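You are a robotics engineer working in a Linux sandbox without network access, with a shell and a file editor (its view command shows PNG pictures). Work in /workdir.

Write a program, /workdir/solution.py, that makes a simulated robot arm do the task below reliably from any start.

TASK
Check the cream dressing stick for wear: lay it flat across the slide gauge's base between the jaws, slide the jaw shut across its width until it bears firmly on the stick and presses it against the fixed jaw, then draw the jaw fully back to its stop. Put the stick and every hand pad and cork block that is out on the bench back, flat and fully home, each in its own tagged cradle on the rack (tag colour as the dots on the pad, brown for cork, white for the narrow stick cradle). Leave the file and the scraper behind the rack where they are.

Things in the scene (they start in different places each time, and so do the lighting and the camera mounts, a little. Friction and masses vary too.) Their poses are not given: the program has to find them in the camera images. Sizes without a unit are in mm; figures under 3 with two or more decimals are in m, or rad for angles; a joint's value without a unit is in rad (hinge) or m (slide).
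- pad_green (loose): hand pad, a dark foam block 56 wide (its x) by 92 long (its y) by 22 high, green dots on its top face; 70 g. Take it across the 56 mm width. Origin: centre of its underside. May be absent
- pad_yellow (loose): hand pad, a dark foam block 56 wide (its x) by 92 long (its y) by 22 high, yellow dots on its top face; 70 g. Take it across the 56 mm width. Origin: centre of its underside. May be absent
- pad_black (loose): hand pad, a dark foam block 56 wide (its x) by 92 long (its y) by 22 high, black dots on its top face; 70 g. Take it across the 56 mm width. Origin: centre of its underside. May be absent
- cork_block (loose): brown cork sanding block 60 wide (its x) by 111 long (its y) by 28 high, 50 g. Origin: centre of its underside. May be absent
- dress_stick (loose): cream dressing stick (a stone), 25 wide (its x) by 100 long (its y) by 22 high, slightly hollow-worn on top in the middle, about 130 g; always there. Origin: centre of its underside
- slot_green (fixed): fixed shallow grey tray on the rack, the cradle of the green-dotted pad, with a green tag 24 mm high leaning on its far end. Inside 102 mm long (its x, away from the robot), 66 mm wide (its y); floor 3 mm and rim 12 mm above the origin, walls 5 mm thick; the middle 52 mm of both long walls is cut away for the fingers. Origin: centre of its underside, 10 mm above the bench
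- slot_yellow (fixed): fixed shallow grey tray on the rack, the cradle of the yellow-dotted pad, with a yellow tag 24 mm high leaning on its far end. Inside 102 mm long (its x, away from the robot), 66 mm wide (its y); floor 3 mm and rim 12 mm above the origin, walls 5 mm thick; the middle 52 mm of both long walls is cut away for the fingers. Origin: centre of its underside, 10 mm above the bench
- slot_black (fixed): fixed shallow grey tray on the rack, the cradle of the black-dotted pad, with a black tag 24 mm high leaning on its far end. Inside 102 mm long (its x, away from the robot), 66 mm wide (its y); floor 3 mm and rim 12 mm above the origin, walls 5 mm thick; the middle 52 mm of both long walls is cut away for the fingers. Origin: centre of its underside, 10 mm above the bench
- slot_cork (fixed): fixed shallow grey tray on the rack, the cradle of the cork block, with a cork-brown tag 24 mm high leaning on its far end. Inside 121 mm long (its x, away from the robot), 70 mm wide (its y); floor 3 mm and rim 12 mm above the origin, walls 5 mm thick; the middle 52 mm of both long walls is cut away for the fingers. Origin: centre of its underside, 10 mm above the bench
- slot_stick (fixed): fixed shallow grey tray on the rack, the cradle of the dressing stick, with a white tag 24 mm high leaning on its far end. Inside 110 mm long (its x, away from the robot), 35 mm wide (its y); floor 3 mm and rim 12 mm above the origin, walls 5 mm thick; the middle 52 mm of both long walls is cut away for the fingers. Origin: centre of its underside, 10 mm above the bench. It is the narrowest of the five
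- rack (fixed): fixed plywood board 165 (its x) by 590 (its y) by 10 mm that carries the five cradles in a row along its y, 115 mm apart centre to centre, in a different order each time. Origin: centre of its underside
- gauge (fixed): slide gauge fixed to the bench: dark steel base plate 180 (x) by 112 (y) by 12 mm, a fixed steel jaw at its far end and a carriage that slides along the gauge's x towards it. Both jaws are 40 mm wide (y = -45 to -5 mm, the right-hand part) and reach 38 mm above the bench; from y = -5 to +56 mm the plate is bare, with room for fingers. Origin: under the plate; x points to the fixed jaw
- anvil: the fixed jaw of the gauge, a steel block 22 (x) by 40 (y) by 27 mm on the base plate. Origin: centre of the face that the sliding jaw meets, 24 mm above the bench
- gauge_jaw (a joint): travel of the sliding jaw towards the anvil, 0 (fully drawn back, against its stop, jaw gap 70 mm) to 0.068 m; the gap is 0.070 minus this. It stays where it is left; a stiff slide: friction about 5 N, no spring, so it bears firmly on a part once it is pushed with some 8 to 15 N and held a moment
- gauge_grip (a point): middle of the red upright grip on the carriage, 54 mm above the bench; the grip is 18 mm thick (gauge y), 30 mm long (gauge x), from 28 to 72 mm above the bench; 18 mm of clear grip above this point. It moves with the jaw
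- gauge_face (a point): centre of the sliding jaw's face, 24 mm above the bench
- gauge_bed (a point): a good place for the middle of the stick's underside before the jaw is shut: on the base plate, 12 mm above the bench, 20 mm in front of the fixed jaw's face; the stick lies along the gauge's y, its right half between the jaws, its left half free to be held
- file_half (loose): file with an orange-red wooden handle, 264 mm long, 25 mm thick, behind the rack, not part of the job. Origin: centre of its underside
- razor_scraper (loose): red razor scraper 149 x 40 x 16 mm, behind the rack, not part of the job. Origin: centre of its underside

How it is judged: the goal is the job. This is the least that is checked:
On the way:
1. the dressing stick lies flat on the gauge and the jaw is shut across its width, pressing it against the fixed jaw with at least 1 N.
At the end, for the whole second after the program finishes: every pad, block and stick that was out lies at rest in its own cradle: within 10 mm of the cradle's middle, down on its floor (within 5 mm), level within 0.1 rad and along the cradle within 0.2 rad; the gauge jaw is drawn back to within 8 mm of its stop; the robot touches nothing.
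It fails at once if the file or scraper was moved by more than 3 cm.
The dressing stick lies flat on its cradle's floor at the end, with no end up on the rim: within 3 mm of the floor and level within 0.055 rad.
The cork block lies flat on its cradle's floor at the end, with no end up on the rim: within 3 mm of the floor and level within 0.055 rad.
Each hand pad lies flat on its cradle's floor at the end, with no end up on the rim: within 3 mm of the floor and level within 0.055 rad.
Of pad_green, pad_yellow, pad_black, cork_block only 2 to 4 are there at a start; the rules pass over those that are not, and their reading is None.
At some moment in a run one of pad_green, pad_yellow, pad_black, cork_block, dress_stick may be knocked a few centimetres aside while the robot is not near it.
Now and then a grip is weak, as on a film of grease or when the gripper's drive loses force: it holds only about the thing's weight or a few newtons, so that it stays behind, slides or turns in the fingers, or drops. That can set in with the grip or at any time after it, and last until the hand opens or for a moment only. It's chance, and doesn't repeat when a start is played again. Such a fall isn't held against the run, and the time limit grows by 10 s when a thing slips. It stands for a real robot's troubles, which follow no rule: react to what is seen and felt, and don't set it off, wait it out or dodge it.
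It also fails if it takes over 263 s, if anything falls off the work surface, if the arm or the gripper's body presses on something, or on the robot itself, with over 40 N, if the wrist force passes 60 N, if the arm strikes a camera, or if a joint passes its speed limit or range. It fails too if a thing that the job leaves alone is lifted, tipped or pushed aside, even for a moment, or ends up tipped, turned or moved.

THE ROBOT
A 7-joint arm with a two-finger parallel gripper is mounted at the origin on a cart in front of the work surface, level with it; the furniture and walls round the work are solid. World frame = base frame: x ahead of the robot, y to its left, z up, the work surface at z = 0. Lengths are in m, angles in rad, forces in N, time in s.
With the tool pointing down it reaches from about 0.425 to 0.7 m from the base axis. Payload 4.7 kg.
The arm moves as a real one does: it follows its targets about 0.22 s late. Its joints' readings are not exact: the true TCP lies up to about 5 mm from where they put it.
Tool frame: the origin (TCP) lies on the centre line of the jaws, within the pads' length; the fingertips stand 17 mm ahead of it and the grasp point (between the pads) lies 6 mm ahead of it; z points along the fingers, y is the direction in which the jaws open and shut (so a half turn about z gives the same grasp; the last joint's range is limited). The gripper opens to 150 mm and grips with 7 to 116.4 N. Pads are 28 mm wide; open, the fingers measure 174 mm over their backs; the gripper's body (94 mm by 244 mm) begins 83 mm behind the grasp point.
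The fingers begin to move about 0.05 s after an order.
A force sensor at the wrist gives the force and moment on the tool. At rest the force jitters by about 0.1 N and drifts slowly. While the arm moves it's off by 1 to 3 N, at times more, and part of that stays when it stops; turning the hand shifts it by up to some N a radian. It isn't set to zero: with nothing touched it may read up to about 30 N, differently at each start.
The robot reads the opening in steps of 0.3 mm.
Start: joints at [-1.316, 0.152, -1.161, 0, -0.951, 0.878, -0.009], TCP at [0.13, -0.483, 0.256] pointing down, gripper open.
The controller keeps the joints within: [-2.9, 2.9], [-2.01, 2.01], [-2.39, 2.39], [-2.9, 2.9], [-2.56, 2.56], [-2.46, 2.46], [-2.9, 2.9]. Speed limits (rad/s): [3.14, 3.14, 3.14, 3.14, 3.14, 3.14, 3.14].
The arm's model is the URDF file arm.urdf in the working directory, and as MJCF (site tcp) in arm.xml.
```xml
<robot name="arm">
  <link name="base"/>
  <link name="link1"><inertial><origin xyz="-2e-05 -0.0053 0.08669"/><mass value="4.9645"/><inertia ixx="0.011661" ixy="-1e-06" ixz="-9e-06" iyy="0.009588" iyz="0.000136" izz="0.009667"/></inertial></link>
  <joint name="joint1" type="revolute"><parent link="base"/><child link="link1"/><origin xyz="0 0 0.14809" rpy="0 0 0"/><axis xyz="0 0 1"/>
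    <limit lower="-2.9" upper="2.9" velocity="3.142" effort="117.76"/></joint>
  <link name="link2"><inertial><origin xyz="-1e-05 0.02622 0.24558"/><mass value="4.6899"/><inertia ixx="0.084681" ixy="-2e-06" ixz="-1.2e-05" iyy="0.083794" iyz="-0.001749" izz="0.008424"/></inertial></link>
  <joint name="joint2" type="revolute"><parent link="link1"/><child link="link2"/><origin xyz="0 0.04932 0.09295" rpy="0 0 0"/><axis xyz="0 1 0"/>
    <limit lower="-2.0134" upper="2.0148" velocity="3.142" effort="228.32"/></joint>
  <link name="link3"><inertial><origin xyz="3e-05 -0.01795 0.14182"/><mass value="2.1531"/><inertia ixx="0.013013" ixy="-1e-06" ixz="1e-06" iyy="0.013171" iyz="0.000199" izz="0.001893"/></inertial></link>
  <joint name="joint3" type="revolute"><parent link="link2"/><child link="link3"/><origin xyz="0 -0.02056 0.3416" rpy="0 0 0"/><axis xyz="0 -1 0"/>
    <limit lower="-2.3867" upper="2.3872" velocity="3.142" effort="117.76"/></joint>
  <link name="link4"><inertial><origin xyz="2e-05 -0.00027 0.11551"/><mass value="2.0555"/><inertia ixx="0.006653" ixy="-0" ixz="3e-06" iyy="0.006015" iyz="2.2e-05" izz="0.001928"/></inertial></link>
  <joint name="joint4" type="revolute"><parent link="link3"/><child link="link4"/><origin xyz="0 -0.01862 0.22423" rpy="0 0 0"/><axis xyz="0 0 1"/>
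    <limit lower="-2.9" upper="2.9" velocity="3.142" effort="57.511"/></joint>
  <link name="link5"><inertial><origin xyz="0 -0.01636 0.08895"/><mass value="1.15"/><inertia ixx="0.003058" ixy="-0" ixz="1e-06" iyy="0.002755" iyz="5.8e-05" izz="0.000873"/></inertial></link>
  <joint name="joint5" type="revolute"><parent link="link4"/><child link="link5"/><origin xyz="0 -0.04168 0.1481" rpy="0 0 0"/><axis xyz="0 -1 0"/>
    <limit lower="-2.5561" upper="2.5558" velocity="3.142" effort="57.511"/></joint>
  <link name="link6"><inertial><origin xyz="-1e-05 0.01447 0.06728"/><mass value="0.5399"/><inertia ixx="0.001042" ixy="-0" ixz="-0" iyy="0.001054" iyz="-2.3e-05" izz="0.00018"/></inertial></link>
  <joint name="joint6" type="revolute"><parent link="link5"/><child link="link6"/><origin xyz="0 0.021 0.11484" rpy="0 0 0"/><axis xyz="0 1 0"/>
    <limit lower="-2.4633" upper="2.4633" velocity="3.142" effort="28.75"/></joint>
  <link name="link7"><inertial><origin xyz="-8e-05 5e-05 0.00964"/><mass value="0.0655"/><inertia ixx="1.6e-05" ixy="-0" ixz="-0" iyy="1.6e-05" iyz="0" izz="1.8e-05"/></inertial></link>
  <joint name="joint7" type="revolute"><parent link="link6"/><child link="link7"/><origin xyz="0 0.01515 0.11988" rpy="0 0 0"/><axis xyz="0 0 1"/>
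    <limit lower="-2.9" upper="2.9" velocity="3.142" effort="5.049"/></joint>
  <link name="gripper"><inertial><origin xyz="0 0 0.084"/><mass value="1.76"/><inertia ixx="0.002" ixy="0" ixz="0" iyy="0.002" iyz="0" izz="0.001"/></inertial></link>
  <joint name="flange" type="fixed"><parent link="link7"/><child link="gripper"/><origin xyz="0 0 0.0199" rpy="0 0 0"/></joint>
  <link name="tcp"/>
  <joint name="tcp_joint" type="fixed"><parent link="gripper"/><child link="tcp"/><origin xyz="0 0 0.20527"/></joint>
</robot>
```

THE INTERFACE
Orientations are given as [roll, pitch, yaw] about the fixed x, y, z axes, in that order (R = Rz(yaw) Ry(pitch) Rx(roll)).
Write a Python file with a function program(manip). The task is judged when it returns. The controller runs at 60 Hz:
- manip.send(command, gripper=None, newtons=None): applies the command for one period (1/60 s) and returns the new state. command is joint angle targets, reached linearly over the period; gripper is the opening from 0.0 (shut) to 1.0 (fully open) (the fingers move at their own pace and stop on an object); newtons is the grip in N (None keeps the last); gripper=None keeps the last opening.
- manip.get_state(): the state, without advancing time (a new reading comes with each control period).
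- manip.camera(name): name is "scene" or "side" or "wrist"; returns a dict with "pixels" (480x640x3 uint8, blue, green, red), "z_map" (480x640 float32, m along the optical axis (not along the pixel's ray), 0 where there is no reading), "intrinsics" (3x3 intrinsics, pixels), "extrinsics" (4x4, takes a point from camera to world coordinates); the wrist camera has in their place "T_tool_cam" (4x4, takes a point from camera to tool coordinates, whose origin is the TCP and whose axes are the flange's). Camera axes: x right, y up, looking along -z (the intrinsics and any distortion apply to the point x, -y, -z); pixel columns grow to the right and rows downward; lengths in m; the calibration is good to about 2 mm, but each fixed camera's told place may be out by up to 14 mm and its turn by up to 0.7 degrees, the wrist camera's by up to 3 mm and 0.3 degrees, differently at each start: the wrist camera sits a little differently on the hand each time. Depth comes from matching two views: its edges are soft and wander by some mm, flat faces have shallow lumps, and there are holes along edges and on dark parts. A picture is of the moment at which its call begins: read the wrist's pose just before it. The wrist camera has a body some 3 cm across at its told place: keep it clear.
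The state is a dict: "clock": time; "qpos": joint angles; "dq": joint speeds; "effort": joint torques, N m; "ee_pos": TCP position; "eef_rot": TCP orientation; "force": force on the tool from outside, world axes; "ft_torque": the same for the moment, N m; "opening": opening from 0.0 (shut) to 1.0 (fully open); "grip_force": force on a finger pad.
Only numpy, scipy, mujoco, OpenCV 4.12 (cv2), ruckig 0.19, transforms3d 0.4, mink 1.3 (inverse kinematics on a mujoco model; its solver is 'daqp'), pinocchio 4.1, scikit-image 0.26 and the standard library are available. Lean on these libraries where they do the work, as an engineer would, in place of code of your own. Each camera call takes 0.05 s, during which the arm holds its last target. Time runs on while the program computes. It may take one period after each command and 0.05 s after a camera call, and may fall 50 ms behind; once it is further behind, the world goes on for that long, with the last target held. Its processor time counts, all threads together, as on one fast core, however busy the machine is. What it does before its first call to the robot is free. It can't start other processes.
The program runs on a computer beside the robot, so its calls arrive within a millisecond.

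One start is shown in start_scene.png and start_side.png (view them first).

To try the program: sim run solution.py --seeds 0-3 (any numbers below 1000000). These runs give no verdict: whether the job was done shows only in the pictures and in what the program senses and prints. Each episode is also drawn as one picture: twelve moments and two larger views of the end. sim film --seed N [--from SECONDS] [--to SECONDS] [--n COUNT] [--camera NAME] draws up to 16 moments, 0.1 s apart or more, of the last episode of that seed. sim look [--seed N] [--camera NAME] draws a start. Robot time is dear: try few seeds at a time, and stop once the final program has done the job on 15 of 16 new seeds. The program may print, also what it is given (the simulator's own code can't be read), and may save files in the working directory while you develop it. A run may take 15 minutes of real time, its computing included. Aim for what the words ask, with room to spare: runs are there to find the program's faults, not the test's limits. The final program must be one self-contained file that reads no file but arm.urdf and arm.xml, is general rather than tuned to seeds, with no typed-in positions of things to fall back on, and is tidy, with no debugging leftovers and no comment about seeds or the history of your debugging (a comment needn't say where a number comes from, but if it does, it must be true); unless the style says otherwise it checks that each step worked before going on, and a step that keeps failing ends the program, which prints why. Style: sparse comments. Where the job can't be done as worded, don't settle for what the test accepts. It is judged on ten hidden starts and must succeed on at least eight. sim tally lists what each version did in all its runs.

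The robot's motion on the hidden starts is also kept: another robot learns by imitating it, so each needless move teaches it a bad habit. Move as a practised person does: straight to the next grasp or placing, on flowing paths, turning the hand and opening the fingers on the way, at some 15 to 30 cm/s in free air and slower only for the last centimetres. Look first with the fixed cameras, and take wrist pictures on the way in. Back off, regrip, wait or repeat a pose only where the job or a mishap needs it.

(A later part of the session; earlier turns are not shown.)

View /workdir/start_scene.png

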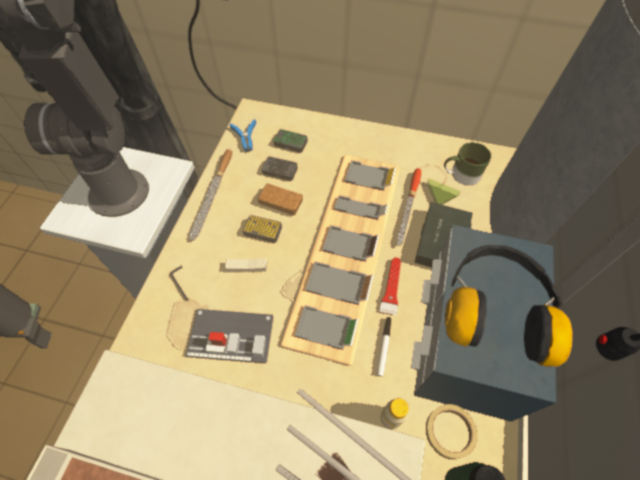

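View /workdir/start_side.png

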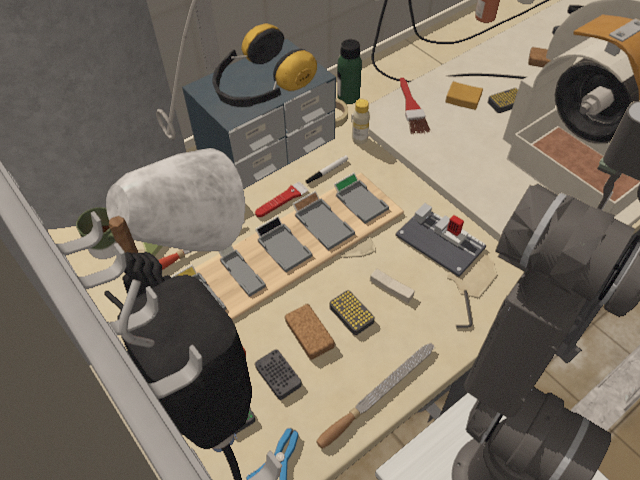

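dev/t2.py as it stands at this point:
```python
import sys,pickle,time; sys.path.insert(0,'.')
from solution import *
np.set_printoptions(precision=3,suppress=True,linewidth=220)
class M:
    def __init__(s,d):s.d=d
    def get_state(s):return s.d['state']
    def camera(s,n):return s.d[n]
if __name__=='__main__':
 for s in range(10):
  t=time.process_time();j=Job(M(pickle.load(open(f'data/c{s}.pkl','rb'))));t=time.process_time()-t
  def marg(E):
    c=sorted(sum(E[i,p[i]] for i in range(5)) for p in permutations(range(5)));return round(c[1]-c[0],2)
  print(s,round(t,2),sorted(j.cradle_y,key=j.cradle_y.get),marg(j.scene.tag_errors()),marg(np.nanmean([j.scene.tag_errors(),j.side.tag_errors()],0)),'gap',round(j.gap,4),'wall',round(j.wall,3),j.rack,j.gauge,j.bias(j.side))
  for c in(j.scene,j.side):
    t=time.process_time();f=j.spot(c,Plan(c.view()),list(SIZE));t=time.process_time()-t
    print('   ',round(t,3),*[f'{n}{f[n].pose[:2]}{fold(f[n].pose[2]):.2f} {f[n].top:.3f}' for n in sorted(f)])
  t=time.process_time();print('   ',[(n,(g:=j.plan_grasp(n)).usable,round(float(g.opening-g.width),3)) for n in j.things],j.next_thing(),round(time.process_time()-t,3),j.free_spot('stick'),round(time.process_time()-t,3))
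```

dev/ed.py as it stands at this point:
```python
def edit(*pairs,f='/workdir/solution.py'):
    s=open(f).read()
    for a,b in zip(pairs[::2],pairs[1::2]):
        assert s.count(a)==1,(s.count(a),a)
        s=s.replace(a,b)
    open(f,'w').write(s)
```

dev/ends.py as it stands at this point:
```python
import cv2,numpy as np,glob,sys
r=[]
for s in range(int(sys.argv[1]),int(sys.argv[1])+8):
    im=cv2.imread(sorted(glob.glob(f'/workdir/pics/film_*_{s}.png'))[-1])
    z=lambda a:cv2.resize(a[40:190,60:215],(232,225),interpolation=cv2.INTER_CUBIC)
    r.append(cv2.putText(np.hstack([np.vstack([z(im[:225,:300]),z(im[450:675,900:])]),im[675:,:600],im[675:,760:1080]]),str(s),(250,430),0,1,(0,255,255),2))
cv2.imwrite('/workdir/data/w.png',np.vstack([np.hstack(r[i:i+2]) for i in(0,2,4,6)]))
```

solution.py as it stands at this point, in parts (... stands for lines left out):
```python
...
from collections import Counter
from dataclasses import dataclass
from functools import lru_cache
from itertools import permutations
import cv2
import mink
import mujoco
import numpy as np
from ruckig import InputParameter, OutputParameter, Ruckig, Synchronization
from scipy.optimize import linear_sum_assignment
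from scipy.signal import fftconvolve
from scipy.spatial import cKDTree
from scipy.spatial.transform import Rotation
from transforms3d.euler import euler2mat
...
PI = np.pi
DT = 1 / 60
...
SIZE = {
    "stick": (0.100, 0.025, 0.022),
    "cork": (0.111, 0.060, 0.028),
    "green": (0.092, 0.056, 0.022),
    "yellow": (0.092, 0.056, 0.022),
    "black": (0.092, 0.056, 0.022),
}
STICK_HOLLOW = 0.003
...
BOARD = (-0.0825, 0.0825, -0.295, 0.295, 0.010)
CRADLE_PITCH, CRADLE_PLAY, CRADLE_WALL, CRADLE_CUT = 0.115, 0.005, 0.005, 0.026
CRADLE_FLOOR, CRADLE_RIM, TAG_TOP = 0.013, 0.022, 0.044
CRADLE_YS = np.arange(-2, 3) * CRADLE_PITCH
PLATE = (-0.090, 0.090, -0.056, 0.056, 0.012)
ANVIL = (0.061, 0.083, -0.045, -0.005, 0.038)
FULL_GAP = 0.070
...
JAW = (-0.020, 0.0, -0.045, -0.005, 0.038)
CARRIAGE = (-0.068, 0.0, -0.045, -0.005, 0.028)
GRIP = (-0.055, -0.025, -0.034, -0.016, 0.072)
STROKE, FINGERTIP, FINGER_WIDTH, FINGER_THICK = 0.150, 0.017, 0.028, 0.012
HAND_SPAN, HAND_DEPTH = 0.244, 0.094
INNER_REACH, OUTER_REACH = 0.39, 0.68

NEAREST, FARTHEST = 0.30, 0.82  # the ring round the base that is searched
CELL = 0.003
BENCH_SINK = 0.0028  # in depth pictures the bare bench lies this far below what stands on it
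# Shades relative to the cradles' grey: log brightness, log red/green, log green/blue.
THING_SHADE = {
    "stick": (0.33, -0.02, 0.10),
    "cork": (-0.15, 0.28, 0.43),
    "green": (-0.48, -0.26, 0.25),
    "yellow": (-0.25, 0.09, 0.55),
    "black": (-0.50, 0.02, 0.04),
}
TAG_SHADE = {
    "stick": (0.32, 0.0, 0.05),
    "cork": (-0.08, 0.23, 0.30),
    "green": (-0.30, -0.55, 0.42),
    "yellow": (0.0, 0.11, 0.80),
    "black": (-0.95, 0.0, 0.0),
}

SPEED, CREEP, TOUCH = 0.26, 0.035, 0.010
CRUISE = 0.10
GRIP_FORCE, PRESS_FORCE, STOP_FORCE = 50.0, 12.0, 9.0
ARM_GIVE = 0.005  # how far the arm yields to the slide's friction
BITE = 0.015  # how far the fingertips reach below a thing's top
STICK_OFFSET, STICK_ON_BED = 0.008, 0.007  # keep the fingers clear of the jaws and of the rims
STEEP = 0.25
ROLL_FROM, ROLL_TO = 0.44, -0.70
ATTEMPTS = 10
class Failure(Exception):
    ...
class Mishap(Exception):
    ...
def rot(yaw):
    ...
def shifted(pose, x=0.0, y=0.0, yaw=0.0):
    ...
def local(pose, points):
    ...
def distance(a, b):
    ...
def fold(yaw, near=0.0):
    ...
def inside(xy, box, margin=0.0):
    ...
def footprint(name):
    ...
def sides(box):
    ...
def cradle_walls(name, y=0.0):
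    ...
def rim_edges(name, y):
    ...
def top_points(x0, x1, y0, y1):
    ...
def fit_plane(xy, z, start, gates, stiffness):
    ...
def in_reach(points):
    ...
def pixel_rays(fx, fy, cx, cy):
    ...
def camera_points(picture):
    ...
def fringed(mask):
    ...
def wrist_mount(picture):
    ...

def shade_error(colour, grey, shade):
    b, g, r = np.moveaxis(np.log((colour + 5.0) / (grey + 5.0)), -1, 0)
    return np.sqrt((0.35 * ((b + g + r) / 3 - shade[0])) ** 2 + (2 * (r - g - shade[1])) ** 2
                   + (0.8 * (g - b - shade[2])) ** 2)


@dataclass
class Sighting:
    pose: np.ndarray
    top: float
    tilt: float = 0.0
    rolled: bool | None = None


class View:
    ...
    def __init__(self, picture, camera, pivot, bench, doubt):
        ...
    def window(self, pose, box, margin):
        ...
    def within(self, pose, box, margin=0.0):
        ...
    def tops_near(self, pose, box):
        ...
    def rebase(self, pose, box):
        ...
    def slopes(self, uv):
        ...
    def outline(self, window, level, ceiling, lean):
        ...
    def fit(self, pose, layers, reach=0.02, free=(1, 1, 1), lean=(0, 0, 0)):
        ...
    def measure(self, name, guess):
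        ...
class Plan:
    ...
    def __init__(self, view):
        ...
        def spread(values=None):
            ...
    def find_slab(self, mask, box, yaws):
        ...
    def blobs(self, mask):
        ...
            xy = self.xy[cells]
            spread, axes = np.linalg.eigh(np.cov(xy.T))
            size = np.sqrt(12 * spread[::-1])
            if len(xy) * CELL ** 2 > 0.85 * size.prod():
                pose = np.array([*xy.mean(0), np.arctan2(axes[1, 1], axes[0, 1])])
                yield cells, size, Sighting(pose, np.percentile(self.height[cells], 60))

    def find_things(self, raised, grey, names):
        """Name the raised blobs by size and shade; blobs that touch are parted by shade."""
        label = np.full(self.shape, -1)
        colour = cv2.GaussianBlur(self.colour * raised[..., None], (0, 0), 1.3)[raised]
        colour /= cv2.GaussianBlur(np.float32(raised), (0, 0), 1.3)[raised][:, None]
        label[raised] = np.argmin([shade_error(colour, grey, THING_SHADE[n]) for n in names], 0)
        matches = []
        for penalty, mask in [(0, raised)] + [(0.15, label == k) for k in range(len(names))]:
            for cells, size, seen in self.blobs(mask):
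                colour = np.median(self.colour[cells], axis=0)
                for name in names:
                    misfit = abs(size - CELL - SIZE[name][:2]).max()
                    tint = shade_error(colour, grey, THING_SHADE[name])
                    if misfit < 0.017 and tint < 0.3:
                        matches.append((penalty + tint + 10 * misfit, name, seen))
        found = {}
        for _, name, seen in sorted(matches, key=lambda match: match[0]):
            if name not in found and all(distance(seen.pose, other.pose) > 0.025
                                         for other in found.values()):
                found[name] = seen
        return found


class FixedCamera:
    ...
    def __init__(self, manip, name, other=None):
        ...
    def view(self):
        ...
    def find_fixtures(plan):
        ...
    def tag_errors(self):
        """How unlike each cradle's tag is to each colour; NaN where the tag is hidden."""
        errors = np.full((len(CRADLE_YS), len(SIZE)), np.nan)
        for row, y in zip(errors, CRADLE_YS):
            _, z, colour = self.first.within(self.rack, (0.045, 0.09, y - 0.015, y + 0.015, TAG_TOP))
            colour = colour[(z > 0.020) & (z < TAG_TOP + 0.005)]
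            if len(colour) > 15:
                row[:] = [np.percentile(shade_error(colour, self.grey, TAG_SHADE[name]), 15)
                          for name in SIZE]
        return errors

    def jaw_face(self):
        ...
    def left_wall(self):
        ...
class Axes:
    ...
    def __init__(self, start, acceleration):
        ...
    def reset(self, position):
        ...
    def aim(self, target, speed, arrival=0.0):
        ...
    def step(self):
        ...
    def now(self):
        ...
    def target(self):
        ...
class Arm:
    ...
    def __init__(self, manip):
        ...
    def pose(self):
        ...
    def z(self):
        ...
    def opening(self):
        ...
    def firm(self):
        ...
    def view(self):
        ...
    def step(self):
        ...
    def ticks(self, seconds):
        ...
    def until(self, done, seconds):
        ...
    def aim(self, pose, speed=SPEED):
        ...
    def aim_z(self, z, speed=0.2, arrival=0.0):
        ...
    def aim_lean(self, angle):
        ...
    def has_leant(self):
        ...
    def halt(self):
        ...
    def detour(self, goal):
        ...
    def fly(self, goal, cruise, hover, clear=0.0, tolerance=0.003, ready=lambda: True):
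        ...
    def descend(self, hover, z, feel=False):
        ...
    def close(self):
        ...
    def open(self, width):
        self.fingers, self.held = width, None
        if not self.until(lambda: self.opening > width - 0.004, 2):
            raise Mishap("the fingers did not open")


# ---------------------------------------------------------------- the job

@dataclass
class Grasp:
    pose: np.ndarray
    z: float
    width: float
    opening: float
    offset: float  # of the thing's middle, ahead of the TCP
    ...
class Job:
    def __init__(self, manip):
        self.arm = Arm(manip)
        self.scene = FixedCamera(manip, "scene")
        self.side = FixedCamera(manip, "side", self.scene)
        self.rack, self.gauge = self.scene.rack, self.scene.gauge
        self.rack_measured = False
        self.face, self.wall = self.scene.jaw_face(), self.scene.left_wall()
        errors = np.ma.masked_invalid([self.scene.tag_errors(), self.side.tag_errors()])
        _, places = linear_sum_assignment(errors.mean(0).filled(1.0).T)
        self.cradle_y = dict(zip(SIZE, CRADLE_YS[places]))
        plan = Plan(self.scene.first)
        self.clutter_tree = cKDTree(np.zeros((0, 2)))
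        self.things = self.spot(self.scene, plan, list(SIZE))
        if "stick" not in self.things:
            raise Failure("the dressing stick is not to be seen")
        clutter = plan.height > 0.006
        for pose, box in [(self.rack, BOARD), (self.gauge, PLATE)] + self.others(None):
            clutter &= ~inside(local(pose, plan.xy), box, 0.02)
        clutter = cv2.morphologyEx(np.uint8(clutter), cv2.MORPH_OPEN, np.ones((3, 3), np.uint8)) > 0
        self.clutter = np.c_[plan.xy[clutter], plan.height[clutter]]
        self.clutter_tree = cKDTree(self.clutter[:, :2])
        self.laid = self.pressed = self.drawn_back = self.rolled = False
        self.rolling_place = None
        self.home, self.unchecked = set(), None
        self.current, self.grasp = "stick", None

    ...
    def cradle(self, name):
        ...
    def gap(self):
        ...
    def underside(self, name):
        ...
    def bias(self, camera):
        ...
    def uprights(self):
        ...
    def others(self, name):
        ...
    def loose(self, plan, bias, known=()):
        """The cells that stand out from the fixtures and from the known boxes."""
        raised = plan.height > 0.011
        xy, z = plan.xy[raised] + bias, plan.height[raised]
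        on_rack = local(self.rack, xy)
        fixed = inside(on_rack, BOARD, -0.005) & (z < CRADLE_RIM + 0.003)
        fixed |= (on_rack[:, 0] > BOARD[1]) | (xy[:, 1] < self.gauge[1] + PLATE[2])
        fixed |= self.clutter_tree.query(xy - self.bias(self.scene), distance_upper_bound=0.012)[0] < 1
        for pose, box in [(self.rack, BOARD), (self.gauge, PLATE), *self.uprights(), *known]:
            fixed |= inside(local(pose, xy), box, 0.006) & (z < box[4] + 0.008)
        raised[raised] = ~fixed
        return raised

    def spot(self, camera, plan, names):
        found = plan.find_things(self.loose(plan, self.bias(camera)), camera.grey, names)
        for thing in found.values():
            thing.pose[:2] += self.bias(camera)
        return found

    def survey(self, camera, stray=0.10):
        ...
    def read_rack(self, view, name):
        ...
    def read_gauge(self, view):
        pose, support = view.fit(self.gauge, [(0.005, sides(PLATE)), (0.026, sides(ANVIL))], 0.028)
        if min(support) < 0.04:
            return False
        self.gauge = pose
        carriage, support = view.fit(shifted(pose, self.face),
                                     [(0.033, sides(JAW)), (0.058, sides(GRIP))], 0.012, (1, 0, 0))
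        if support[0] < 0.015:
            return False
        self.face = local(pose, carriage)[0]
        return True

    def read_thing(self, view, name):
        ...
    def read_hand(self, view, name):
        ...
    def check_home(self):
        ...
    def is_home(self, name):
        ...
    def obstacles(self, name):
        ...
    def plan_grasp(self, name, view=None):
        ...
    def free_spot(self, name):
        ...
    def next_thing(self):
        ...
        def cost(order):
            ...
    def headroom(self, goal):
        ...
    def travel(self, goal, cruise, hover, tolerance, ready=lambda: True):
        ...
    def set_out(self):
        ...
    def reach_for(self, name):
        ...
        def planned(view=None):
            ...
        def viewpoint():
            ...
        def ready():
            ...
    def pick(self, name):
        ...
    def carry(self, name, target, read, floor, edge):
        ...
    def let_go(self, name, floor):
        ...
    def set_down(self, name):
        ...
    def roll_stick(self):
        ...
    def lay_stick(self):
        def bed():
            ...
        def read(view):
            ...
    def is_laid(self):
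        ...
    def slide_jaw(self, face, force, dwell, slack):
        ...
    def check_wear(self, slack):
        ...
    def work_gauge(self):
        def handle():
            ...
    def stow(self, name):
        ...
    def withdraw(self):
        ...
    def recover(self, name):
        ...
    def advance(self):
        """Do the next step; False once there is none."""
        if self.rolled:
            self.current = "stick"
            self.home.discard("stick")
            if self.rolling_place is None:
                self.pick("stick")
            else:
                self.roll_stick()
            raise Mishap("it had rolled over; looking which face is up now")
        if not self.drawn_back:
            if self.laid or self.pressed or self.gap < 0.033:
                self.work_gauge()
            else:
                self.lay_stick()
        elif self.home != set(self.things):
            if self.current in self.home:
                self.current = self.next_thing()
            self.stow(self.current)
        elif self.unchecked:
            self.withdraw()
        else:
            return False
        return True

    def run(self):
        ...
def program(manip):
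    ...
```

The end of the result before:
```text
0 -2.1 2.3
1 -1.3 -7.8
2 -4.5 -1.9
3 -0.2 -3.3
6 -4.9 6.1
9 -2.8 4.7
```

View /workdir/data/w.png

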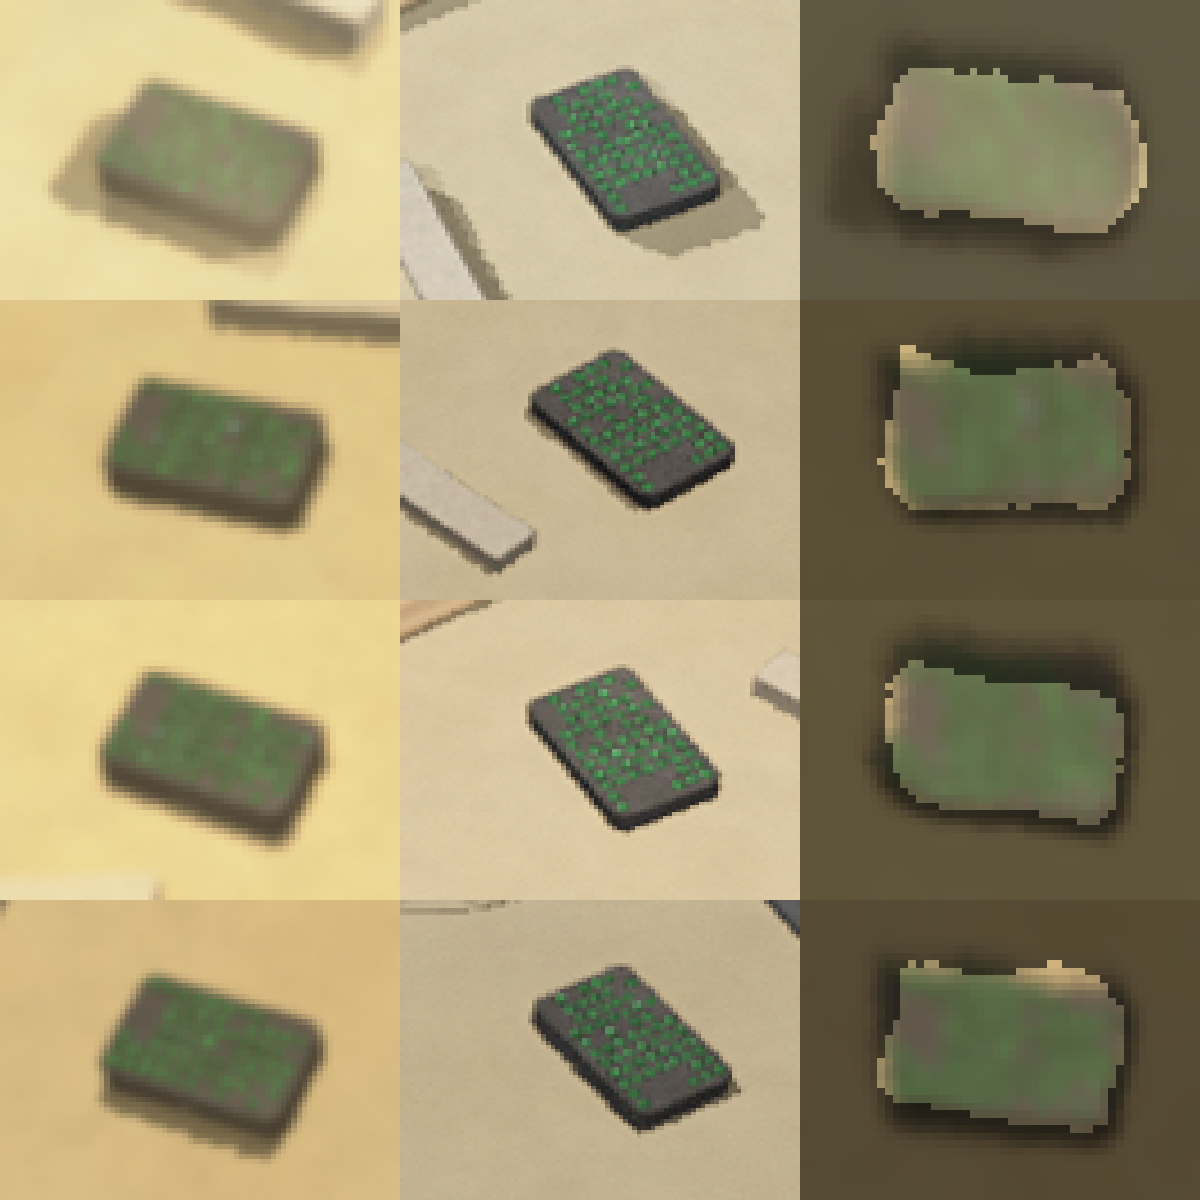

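```bash
cd /workdir; OMP_NUM_THREADS=1 python3 - <<'E'
import sys;sys.path.insert(0,'dev')
from t2 import *
from collections import defaultdict
np.set_printoptions(precision=2)
D=defaultdict(list);T=defaultdict(list);truth={}
def f(c,grey):
    b,g,r=np.moveaxis(c/grey,-1,0);return np.stack([(b+g+r)/3,2*g-r-b,r-b],-1)
for s in [507,*range(600,631),*range(10)]:
    j=Job(M(pickle.load(open(f'data/c{s}.pkl','rb'))));j.clutter_tree=cKDTree(np.zeros((0,2)))
    if s in(507,628):j.things['green']=Sighting(np.array([.415,.09,0]),.02)
    truth[s]=({k:v.pose for k,v in j.things.items()},j.cradle_y)
    for c in(j.scene,j.side):
        p=Plan(c.first)
        for cells,size,t in p.blobs(j.loose(p,j.bias(c))):
            for k,v in j.things.items():
                if distance(v.pose,t.pose)<.03:D[k,c.name].append(f(np.median(p.colour[cells],0),c.grey))
        for k,y in j.cradle_y.items():
            _,z,col=c.first.within(c.rack,(.045,.09,y-.015,y+.015,TAG_TOP));col=col[(z>.02)&(z<.049)]
            if len(col)>15:e=shade_error(col,c.grey,TAG_SHADE[k]);T[k,c.name].append(f(np.median(col[e<=np.percentile(e,30)],0),c.grey))
pickle.dump(truth,open('data/truth.pkl','wb'))
for X in(D,T):
  for k in sorted(X):a=np.array(X[k]);print(k,len(a),np.median(a,0),a.min(0),a.max(0))
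  print()
E
```

```text
('black', 'scene') 30 [0.59 0.01 0.05] [ 0.45 -0.02  0.01] [0.68 0.07 0.09]
('black', 'side') 21 [0.62 0.01 0.03] [ 0.54 -0.03  0.01] [0.8  0.06 0.17]
('cork', 'scene') 26 [0.89 0.03 0.74] [ 0.63 -0.03  0.53] [0.99 0.08 0.88]
('cork', 'side') 20 [0.93 0.03 0.51] [ 0.69 -0.03  0.4 ] [1.03 0.07 0.62]
('green', 'scene') 33 [0.62 0.35 0.01] [ 0.48  0.25 -0.03] [0.93 0.42 0.2 ]
('green', 'side') 26 [ 0.71  0.33 -0.01] [ 0.62  0.22 -0.03] [0.82 0.38 0.13]
('stick', 'scene') 42 [1.51 0.2  0.26] [ 1.22  0.07 -0.05] [1.73 0.37 0.41]
('stick', 'side') 33 [1.41 0.08 0.15] [ 1.23  0.02 -0.03] [1.56 0.23 0.23]
('yellow', 'scene') 31 [0.82 0.35 0.58] [0.62 0.28 0.44] [0.93 0.45 0.76]
('yellow', 'side') 26 [0.89 0.25 0.43] [0.8  0.21 0.33] [0.97 0.32 0.52]

('black', 'scene') 42 [0.38 0.01 0.02] [ 0.29 -0.05 -0.03] [0.54 0.13 0.11]
('black', 'side') 37 [ 0.29 -0.01 -0.  ] [ 0.22 -0.04 -0.03] [0.6  0.07 0.1 ]
('cork', 'scene') 42 [0.9  0.01 0.54] [ 0.67 -0.11  0.4 ] [1.32 0.09 0.79]
('cork', 'side') 36 [0.96 0.01 0.48] [ 0.66 -0.07 -0.03] [1.2  0.11 0.62]
('green', 'scene') 42 [ 0.74  0.82 -0.05] [ 0.56  0.47 -0.17] [1.02 1.06 0.15]
('green', 'side') 31 [ 0.73  0.98 -0.13] [ 0.56  0.23 -0.18] [1.3  1.14 0.09]
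('stick', 'scene') 42 [1.38 0.06 0.11] [ 1.14 -0.1  -0.  ] [1.67 0.18 0.17]
('stick', 'side') 40 [1.39 0.05 0.06] [ 1.01 -0.01 -0.03] [1.6  0.11 0.13]
('yellow', 'scene') 42 [1.13 0.48 0.85] [0.83 0.3  0.54] [1.49 0.82 1.22]
('yellow', 'side') 37 [1.14 0.55 0.82] [0.77 0.33 0.52] [1.39 0.8  1.09]
```

```bash
cd /workdir; OMP_NUM_THREADS=1 python3 - <<'E'
import sys;sys.path.insert(0,'dev')
from ed import edit
s=open('solution.py').read()
def between(a,b):return s[s.index(a):s.index(b)]
edit(between("# Shades relative","SPEED, CREEP"),'''# Shades relative to the cradles' grey: brightness, greenness, warmth.
THING_SHADE = {
    "stick": (1.45, 0.16, 0.21),
    "cork": (0.90, 0.03, 0.66),
    "green": (0.68, 0.33, 0.03),
    "yellow": (0.84, 0.32, 0.55),
    "black": (0.60, 0.01, 0.05),
}
TAG_SHADE = {
    "stick": (1.38, 0.06, 0.09),
    "cork": (0.92, 0.01, 0.52),
    "green": (0.74, 0.88, -0.08),
    "yellow": (1.13, 0.50, 0.84),
    "black": (0.33, 0.0, 0.01),
}

''',
between("    b, g, r = np.moveaxis(np.log","@dataclass\nclass Sighting"),'''    """Compares differences between the channels, which glare changes little."""
    b, g, r = np.moveaxis(colour / grey, -1, 0)
    return np.sqrt((0.4 * ((b + g + r) / 3 - shade[0])) ** 2
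                   + (1.5 * (2 * g - r - b - shade[1])) ** 2 + (r - b - shade[2]) ** 2)


''',
"def find_things(self, raised, grey, names):","def find_things(self, raised, grey, names, max_tint):",
"if misfit < 0.017 and tint < 0.3:","if misfit < 0.012 + 0.12 * SIZE[name][1] and tint < max_tint:",
'''    def spot(self, camera, plan, names):
        found = plan.find_things(self.loose(plan, self.bias(camera)), camera.grey, names)''','''    def spot(self, camera, plan, names, max_tint=0.33):
        found = plan.find_things(self.loose(plan, self.bias(camera)), camera.grey, names, max_tint)''',
"self.spot(self.scene, plan, list(SIZE))","self.spot(self.scene, plan, list(SIZE), max_tint=0.5)",
"        self.rack_measured = False\n","        self.rack_measured = self.gap_measured = False\n",
"        self.face = local(pose, carriage)[0]\n","        self.face, self.gap_measured = local(pose, carriage)[0], True\n",
"self.pressed or self.gap < 0.033:","self.pressed or self.gap_measured and self.gap < 0.033:")
edit("misfit < 0.012 + 0.12 * SIZE[name][1] and","misfit < 0.020 and")
src=open('solution.py').read().replace("        found = {}\n","        found = {}\n        DBG.append(matches)\n").replace("tint + 10 * misfit, name, seen))","tint + 10 * misfit, name, seen));seen.dbg=(penalty,);MF[id(seen),name]=(misfit,tint,penalty)")
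from t2 import *
ns={'__name__':'solution','DBG':[],'MF':{}};exec(src,ns);truth=pickle.load(open('data/truth.pkl','rb'));R=[];G=[];F=[]
for s,(th,cy) in truth.items():
    j=ns['Job'](M(pickle.load(open(f'data/c{s}.pkl','rb'))));m=ns['DBG'][-1]
    ok=set(th)==set(j.things) and all(distance(th[k],j.things[k].pose)<.02 for k in th) and cy==j.cradle_y
    if not ok:print('BAD',s,j.things)
    for k,t in j.things.items():
        own=[c for c,n,x in m if n==k and x is t][0];F.append((*ns['MF'][id(t),k],s,k))
        R.append((round(float(min([c for c,n,x in m if (n!=k)==(distance(x.pose,t.pose)<.025)]+[9])-own),2),s,k))
    for c,n,x in m:
        if min(distance(x.pose,p) for p in th.values())>.025:print('stray',s,n,x.pose,ns['MF'][id(x),n])
    E=np.nanmean([j.scene.tag_errors(),j.side.tag_errors()],0);c=sorted(sum(E[i,q[i]] for i in range(5)) for q in permutations(range(5)));G.append(round(float(c[1]-c[0]),2))
print(sorted(R)[:6],sorted(G)[:6]);print(np.sort([f[0] for f in F])[-6:],np.sort([f[1] for f in F])[-6:],sum(f[2]>0 for f in F))
E
```

```text
stray 602 stick [ 0.568  0.452 -3.118] (np.float64(0.01617368082965836), np.float64(0.2800613470647621), 0.15)
stray 625 stick [0.393 0.452 3.139] (np.float64(0.014171975951438022), np.float64(0.2498011294838656), 0.15)
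stray 626 stick [0.376 0.451 3.128] (np.float64(0.014303495931417571), np.float64(0.3030031399955807), 0.15)
stray 628 stick [ 0.392  0.457 -3.1  ] (np.float64(0.016964854398462757), np.float64(0.27972294325792063), 0.15)
stray 6 stick [ 0.592  0.444 -3.139] (np.float64(0.018475141194559494), np.float64(0.2462338039158452), 0.15)
[(0.13, 507, 'green'), (0.22, 625, 'stick'), (0.25, 627, 'yellow'), (0.28, 623, 'yellow'), (0.29, 4, 'black'), (0.29, 600, 'green')] [0.11, 0.19, 0.21, 0.22, 0.24, 0.24]
[0.011 0.012 0.012 0.013 0.014 0.014] [0.239 0.262 0.263 0.273 0.278 0.328] 0
```

```bash
cd /workdir; OMP_NUM_THREADS=1 python3 - <<'E'
import sys;sys.path.insert(0,'dev')
from ed import edit
edit('''        fixed |= (on_rack[:, 0] > BOARD[1]) | (xy[:, 1] < self.gauge[1] + PLATE[2])
''','''        fixed |= on_rack[:, 0] > BOARD[1]
        fixed |= (xy[:, 1] < self.gauge[1] + PLATE[2]) | (xy[:, 1] > self.wall - 0.03)
''')
from t2 import *
truth=pickle.load(open('data/truth.pkl','rb'));G=[]
for s,(th,cy) in truth.items():
    j=Job(M(pickle.load(open(f'data/c{s}.pkl','rb'))));assert set(th)==set(j.things) and cy==j.cradle_y
    a,b=j.scene.tag_errors(),j.side.tag_errors();t=tuple(list(SIZE).index(k) for k in sorted(cy,key=cy.get));r=[]
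    for E in(np.nanmean([a,b],0),np.fmin(a,b),a):
        c={q:sum(E[i,q[i]] for i in range(5)) for q in permutations(range(5))};r.append(min(v for q,v in c.items() if q!=t)-c[t])
    G.append(r)
print(np.sort(G,0)[:5].T)
E
```

```text
[[0.112 0.194 0.212 0.22  0.24 ]
 [0.057 0.111 0.148 0.159 0.19 ]
 [0.039 0.087 0.159 0.165 0.176]]
```

```bash
cd /workdir; OMP_NUM_THREADS=1 python3 -W ignore - <<'E'
import sys;sys.path.insert(0,'dev')
from t2 import *
truth=pickle.load(open('data/truth.pkl','rb'));G={}
for s,(th,cy) in truth.items():
    j=Job(M(pickle.load(open(f'data/c{s}.pkl','rb'))));t=tuple(list(SIZE).index(k) for k in sorted(cy,key=cy.get))
    for zl in(.02,.024):
     for pc in(8,15,25,35):
      Es=np.full((2,5,5),np.nan)
      for c,E in zip((j.scene,j.side),Es):
        for row,y in zip(E,CRADLE_YS):
            _,z,col=c.first.within(c.rack,(.045,.09,y-.015,y+.015,TAG_TOP));col=col[(z>zl)&(z<.049)]
            if len(col)>15:row[:]=[np.percentile(shade_error(col,c.grey,TAG_SHADE[n]),pc) for n in SIZE]
      E=np.nanmean(Es,0);c={q:sum(E[i,q[i]] for i in range(5)) for q in permutations(range(5))};G.setdefault((zl,pc),[]).append((round(float(min(v for q,v in c.items() if q!=t)-c[t]),2),s))
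for k,v in G.items():print(k,sorted(v)[:5])
E
```

```text
(0.02, 8) [(0.09, 607), (0.15, 4), (0.15, 8), (0.15, 618), (0.17, 622)]
(0.02, 15) [(0.11, 607), (0.19, 4), (0.21, 627), (0.22, 618), (0.24, 8)]
(0.02, 25) [(0.2, 607), (0.24, 627), (0.28, 605), (0.31, 4), (0.31, 618)]
(0.02, 35) [(0.27, 607), (0.3, 627), (0.33, 605), (0.34, 618), (0.37, 507)]
(0.024, 8) [(0.1, 607), (0.19, 605), (0.22, 627), (0.24, 622), (0.25, 613)]
(0.024, 15) [(0.12, 607), (0.21, 605), (0.24, 627), (0.29, 507), (0.29, 622)]
(0.024, 25) [(0.21, 607), (0.25, 605), (0.25, 627), (0.31, 507), (0.36, 4)]
(0.024, 35) [(0.28, 607), (0.29, 605), (0.36, 627), (0.37, 507), (0.41, 614)]
```

```bash
cd /workdir; python3 - <<'E'
import sys;sys.path.insert(0,'dev')
from ed import edit
edit("(z > 0.020) & (z < TAG_TOP","(z > CRADLE_RIM) & (z < TAG_TOP","TAG_SHADE[name]), 15)","TAG_SHADE[name]), 33)")
E
md5sum solution.py; sim run solution.py --seeds 700-703 | grep -v picture:; sim run solution.py --seeds 704-707 | grep -v picture:; python3 dev/ends.py 700
```

View /workdir/data/w.png

```text
31221f50d2b7fd848204d79d11749f74  solution.py
seed 700: ran (70.08 s, 0.06 s of it while the program computed)
  peaks (forces smoothed over 0.04 s; joint_speed as a share of its limit): {'wrist_N': 24.96, 'joint_speed': 0.44}
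  printed:
    stick: it did not go down between the jaws (10.6 s)
    black: the grip is weak; gripping again
    Done: stick gauged, jaw drawn back; in their cradles: black, cork, green, stick, yellow
seed 701: ran (50.87 s, 0.05 s of it while the program computed)
  peaks (forces smoothed over 0.04 s; joint_speed as a share of its limit): {'wrist_N': 27.09, 'joint_speed': 0.29}
  printed:
    stick: the grip is weak; gripping again
    Done: stick gauged, jaw drawn back; in their cradles: cork, green, stick, yellow
seed 702: ran (54.1 s)
  peaks (forces smoothed over 0.04 s; joint_speed as a share of its limit): {'wrist_N': 26.0, 'joint_speed': 0.41}
  printed:
    Done: stick gauged, jaw drawn back; in their cradles: black, cork, green, stick, yellow
seed 703: ran (52.63 s, 0.05 s of it while the program computed)
  peaks (forces smoothed over 0.04 s; joint_speed as a share of its limit): {'wrist_N': 26.9, 'joint_speed': 0.31}
  printed:
    stick: it turned or slid in the fingers (7.9 s)
    Done: stick gauged, jaw drawn back; in their cradles: black, stick, yellow
4 run
seed 704: ran (76.03 s)
  peaks (forces smoothed over 0.04 s; joint_speed as a share of its limit): {'wrist_N': 27.21, 'joint_speed': 0.28}
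  printed:
    stick: the grip is weak; gripping again
    green: the grip is weak; gripping again
    Done: stick gauged, jaw drawn back; in their cradles: black, cork, green, stick, yellow
seed 705: ran (57.6 s)
  peaks (forces smoothed over 0.04 s; joint_speed as a share of its limit): {'wrist_N': 27.95, 'joint_speed': 0.36}
  printed:
    black: the grip is weak; gripping again
    Done: stick gauged, jaw drawn back; in their cradles: black, cork, green, stick, yellow
seed 706: ran (48.08 s)
  peaks (forces smoothed over 0.04 s; joint_speed as a share of its limit): {'wrist_N': 28.52, 'joint_speed': 0.36}
  printed:
    Done: stick gauged, jaw drawn back; in their cradles: black, cork, green, stick
seed 707: ran (48.36 s, 0.14 s of it while the program computed)
  peaks (forces smoothed over 0.04 s; joint_speed as a share of its limit): {'wrist_N': 27.4, 'joint_speed': 0.36}
  printed:
    Done: stick gauged, jaw drawn back; in their cradles: black, cork, stick, yellow
4 run
```

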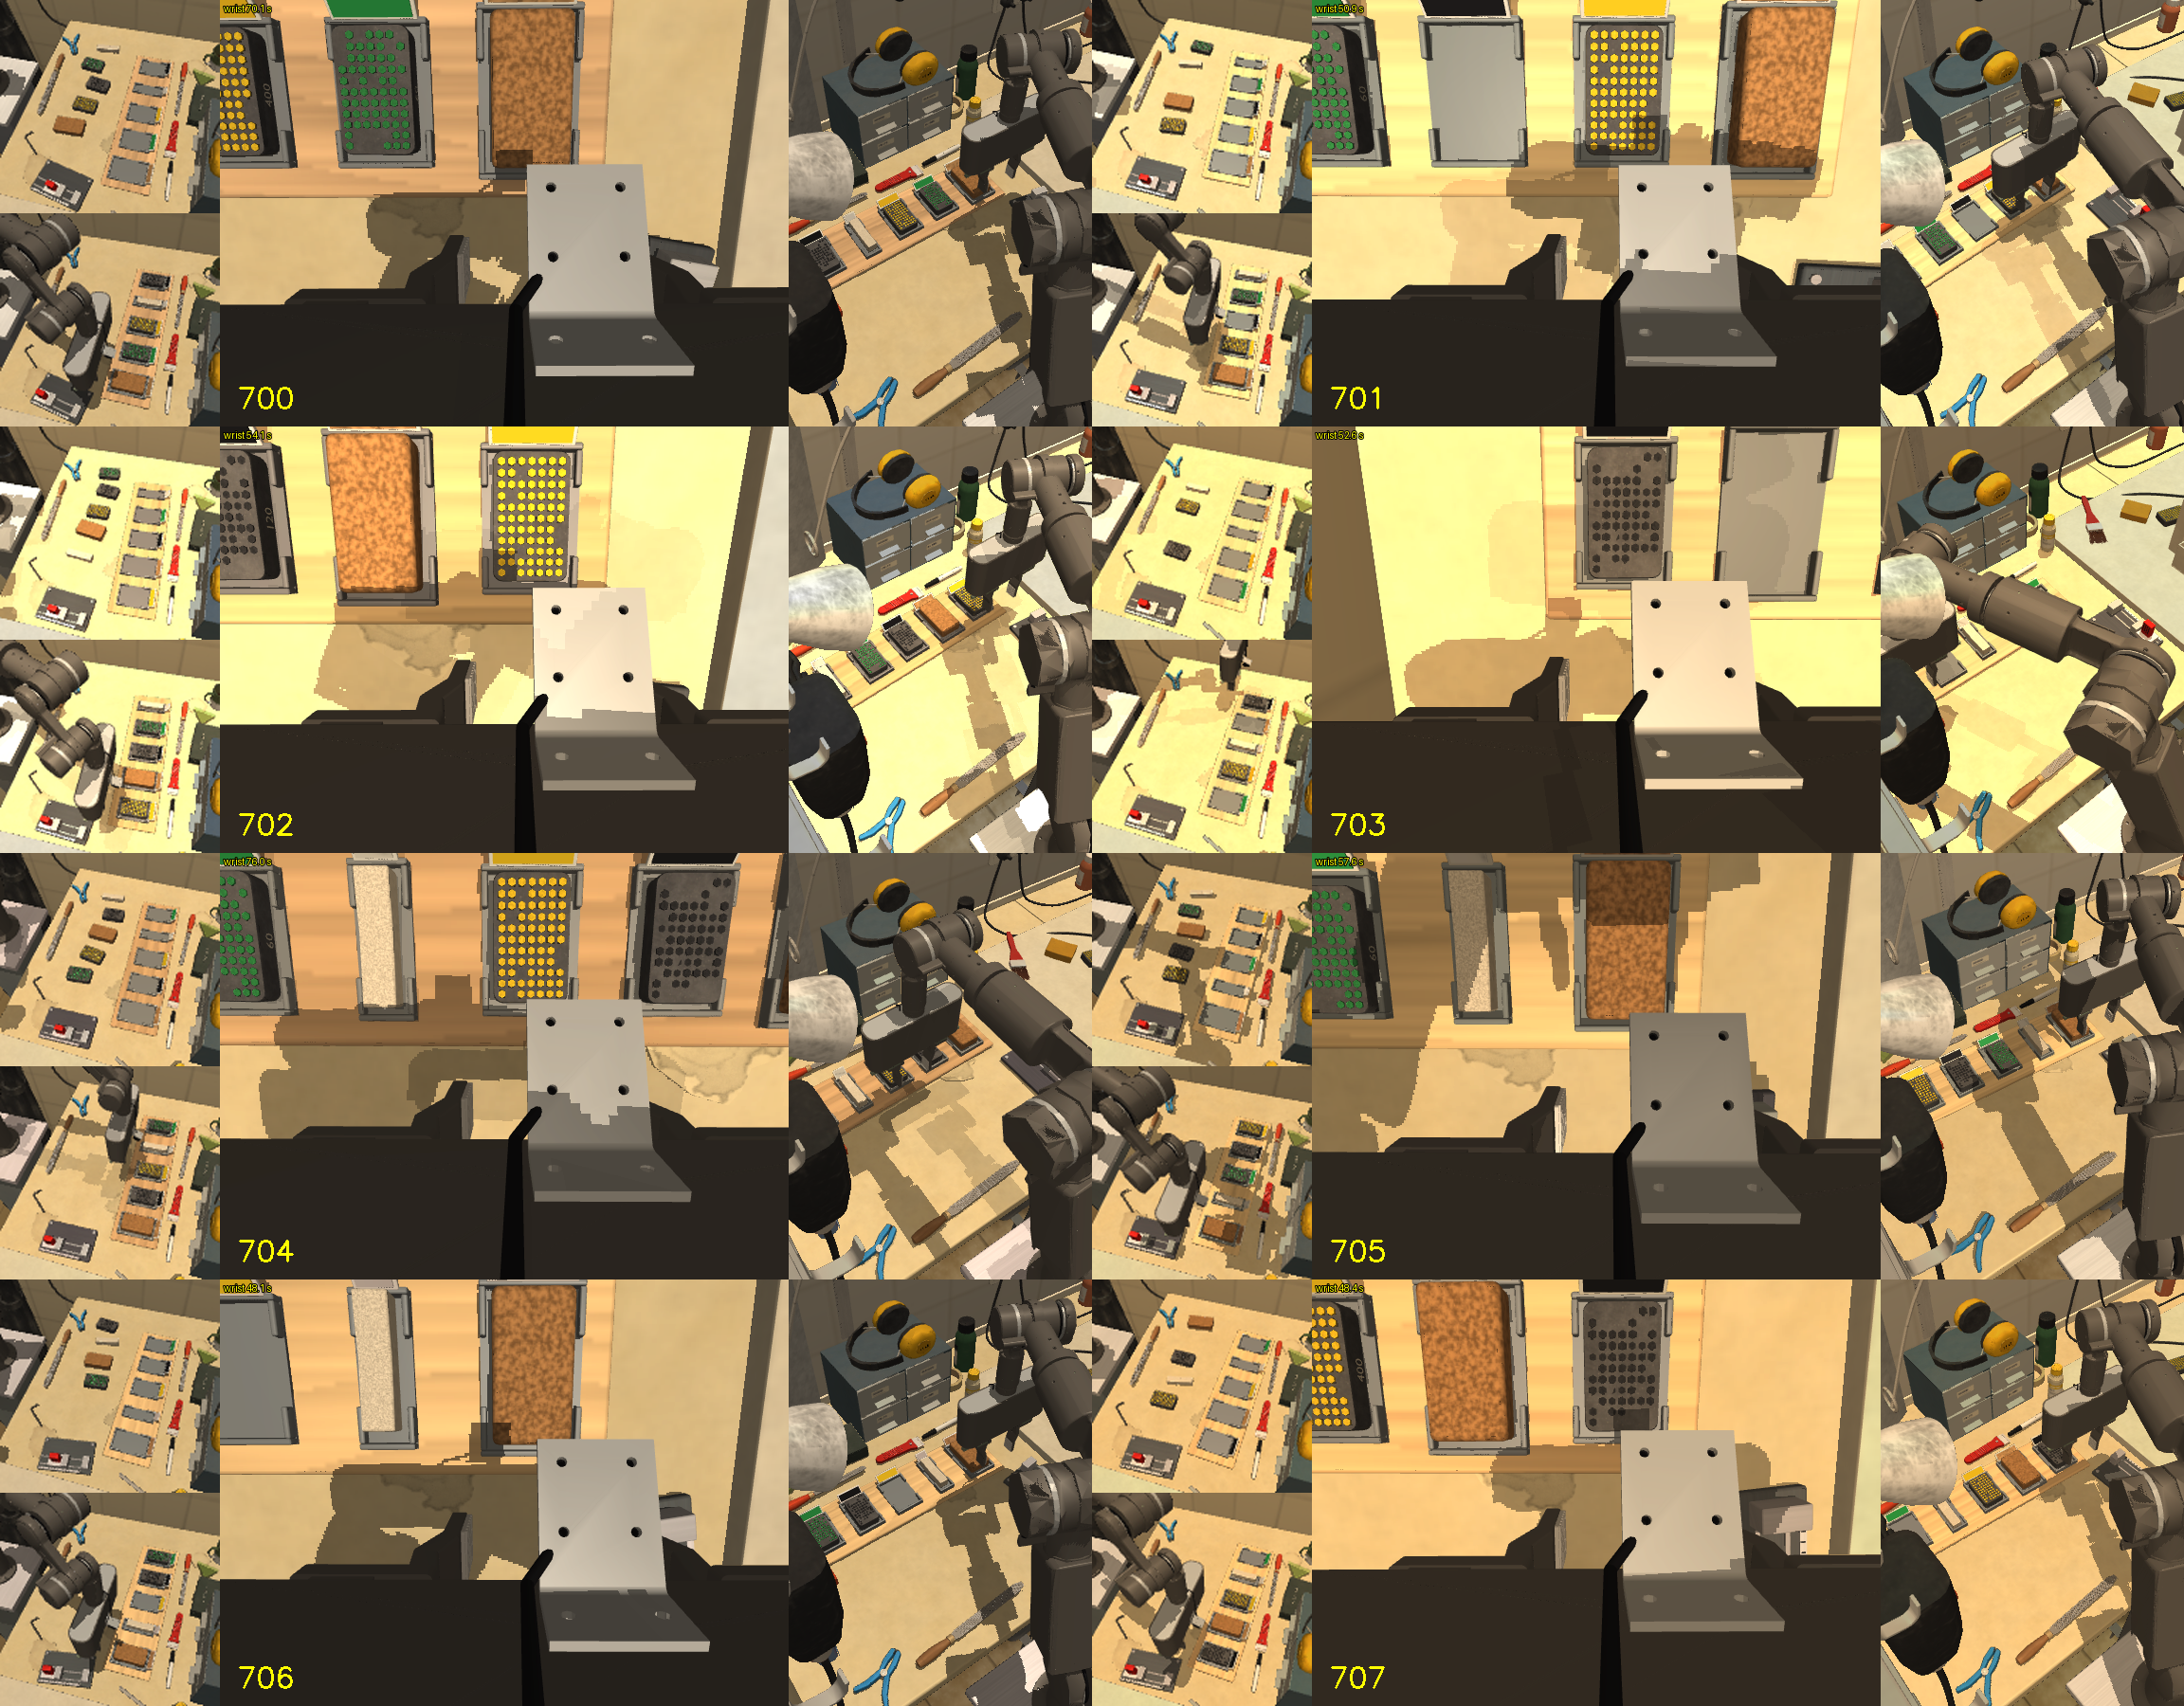

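```bash
cd /workdir && md5sum solution.py && sim run solution.py --seeds 708-711 | grep -v picture: ; sim run solution.py --seeds 712-715 | grep -v picture: ; python3 dev/ends.py 708
```

```text
31221f50d2b7fd848204d79d11749f74  solution.py
seed 708: ran (63.33 s)
  peaks (forces smoothed over 0.04 s; joint_speed as a share of its limit): {'wrist_N': 25.22, 'joint_speed': 0.51}
  printed:
    stick: it did not go down between the jaws (9.6 s)
    black: the grip is weak; gripping again
    black: it lies awkwardly and must be laid down in the open first (41.3 s)
    Done: stick gauged, jaw drawn back; in their cradles: black, cork, stick
seed 709: ran (49.63 s)
  peaks (forces smoothed over 0.04 s; joint_speed as a share of its limit): {'wrist_N': 26.75, 'joint_speed': 0.41}
  printed:
    stick: the grip is weak; gripping again
    yellow: the grip is weak; gripping again
    Done: stick gauged, jaw drawn back; in their cradles: black, green, stick, yellow
seed 710: ran (58.36 s, 0.06 s of it while the program computed)
  peaks (forces smoothed over 0.04 s; joint_speed as a share of its limit): {'wrist_N': 27.25, 'joint_speed': 0.28}
  printed:
    yellow: the grip is weak; gripping again
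    Done: stick gauged, jaw drawn back; in their cradles: black, cork, green, stick, yellow
seed 711: ran (55.23 s, 0.05 s of it while the program computed)
  peaks (forces smoothed over 0.04 s; joint_speed as a share of its limit): {'wrist_N': 24.97, 'joint_speed': 0.3}
  printed:
    Done: stick gauged, jaw drawn back; in their cradles: black, cork, green, stick, yellow
4 run
seed 712: ran (56.75 s)
  peaks (forces smoothed over 0.04 s; joint_speed as a share of its limit): {'wrist_N': 27.54, 'joint_speed': 0.36}
  printed:
    Done: stick gauged, jaw drawn back; in their cradles: black, cork, green, stick, yellow
seed 713: ran (53.62 s)
  peaks (forces smoothed over 0.04 s; joint_speed as a share of its limit): {'wrist_N': 26.67, 'joint_speed': 0.41}
  printed:
    Done: stick gauged, jaw drawn back; in their cradles: black, cork, green, stick, yellow
seed 714: ran (39.5 s)
  peaks (forces smoothed over 0.04 s; joint_speed as a share of its limit): {'wrist_N': 25.98, 'joint_speed': 0.45}
  printed:
    Done: stick gauged, jaw drawn back; in their cradles: black, cork, stick
seed 715: ran (44.19 s, 0.06 s of it while the program computed)
  peaks (forces smoothed over 0.04 s; joint_speed as a share of its limit): {'wrist_N': 26.22, 'joint_speed': 0.29}
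  printed:
    stick: the grip is weak; gripping again
    Done: stick gauged, jaw drawn back; in their cradles: black, green, stick
4 run
```

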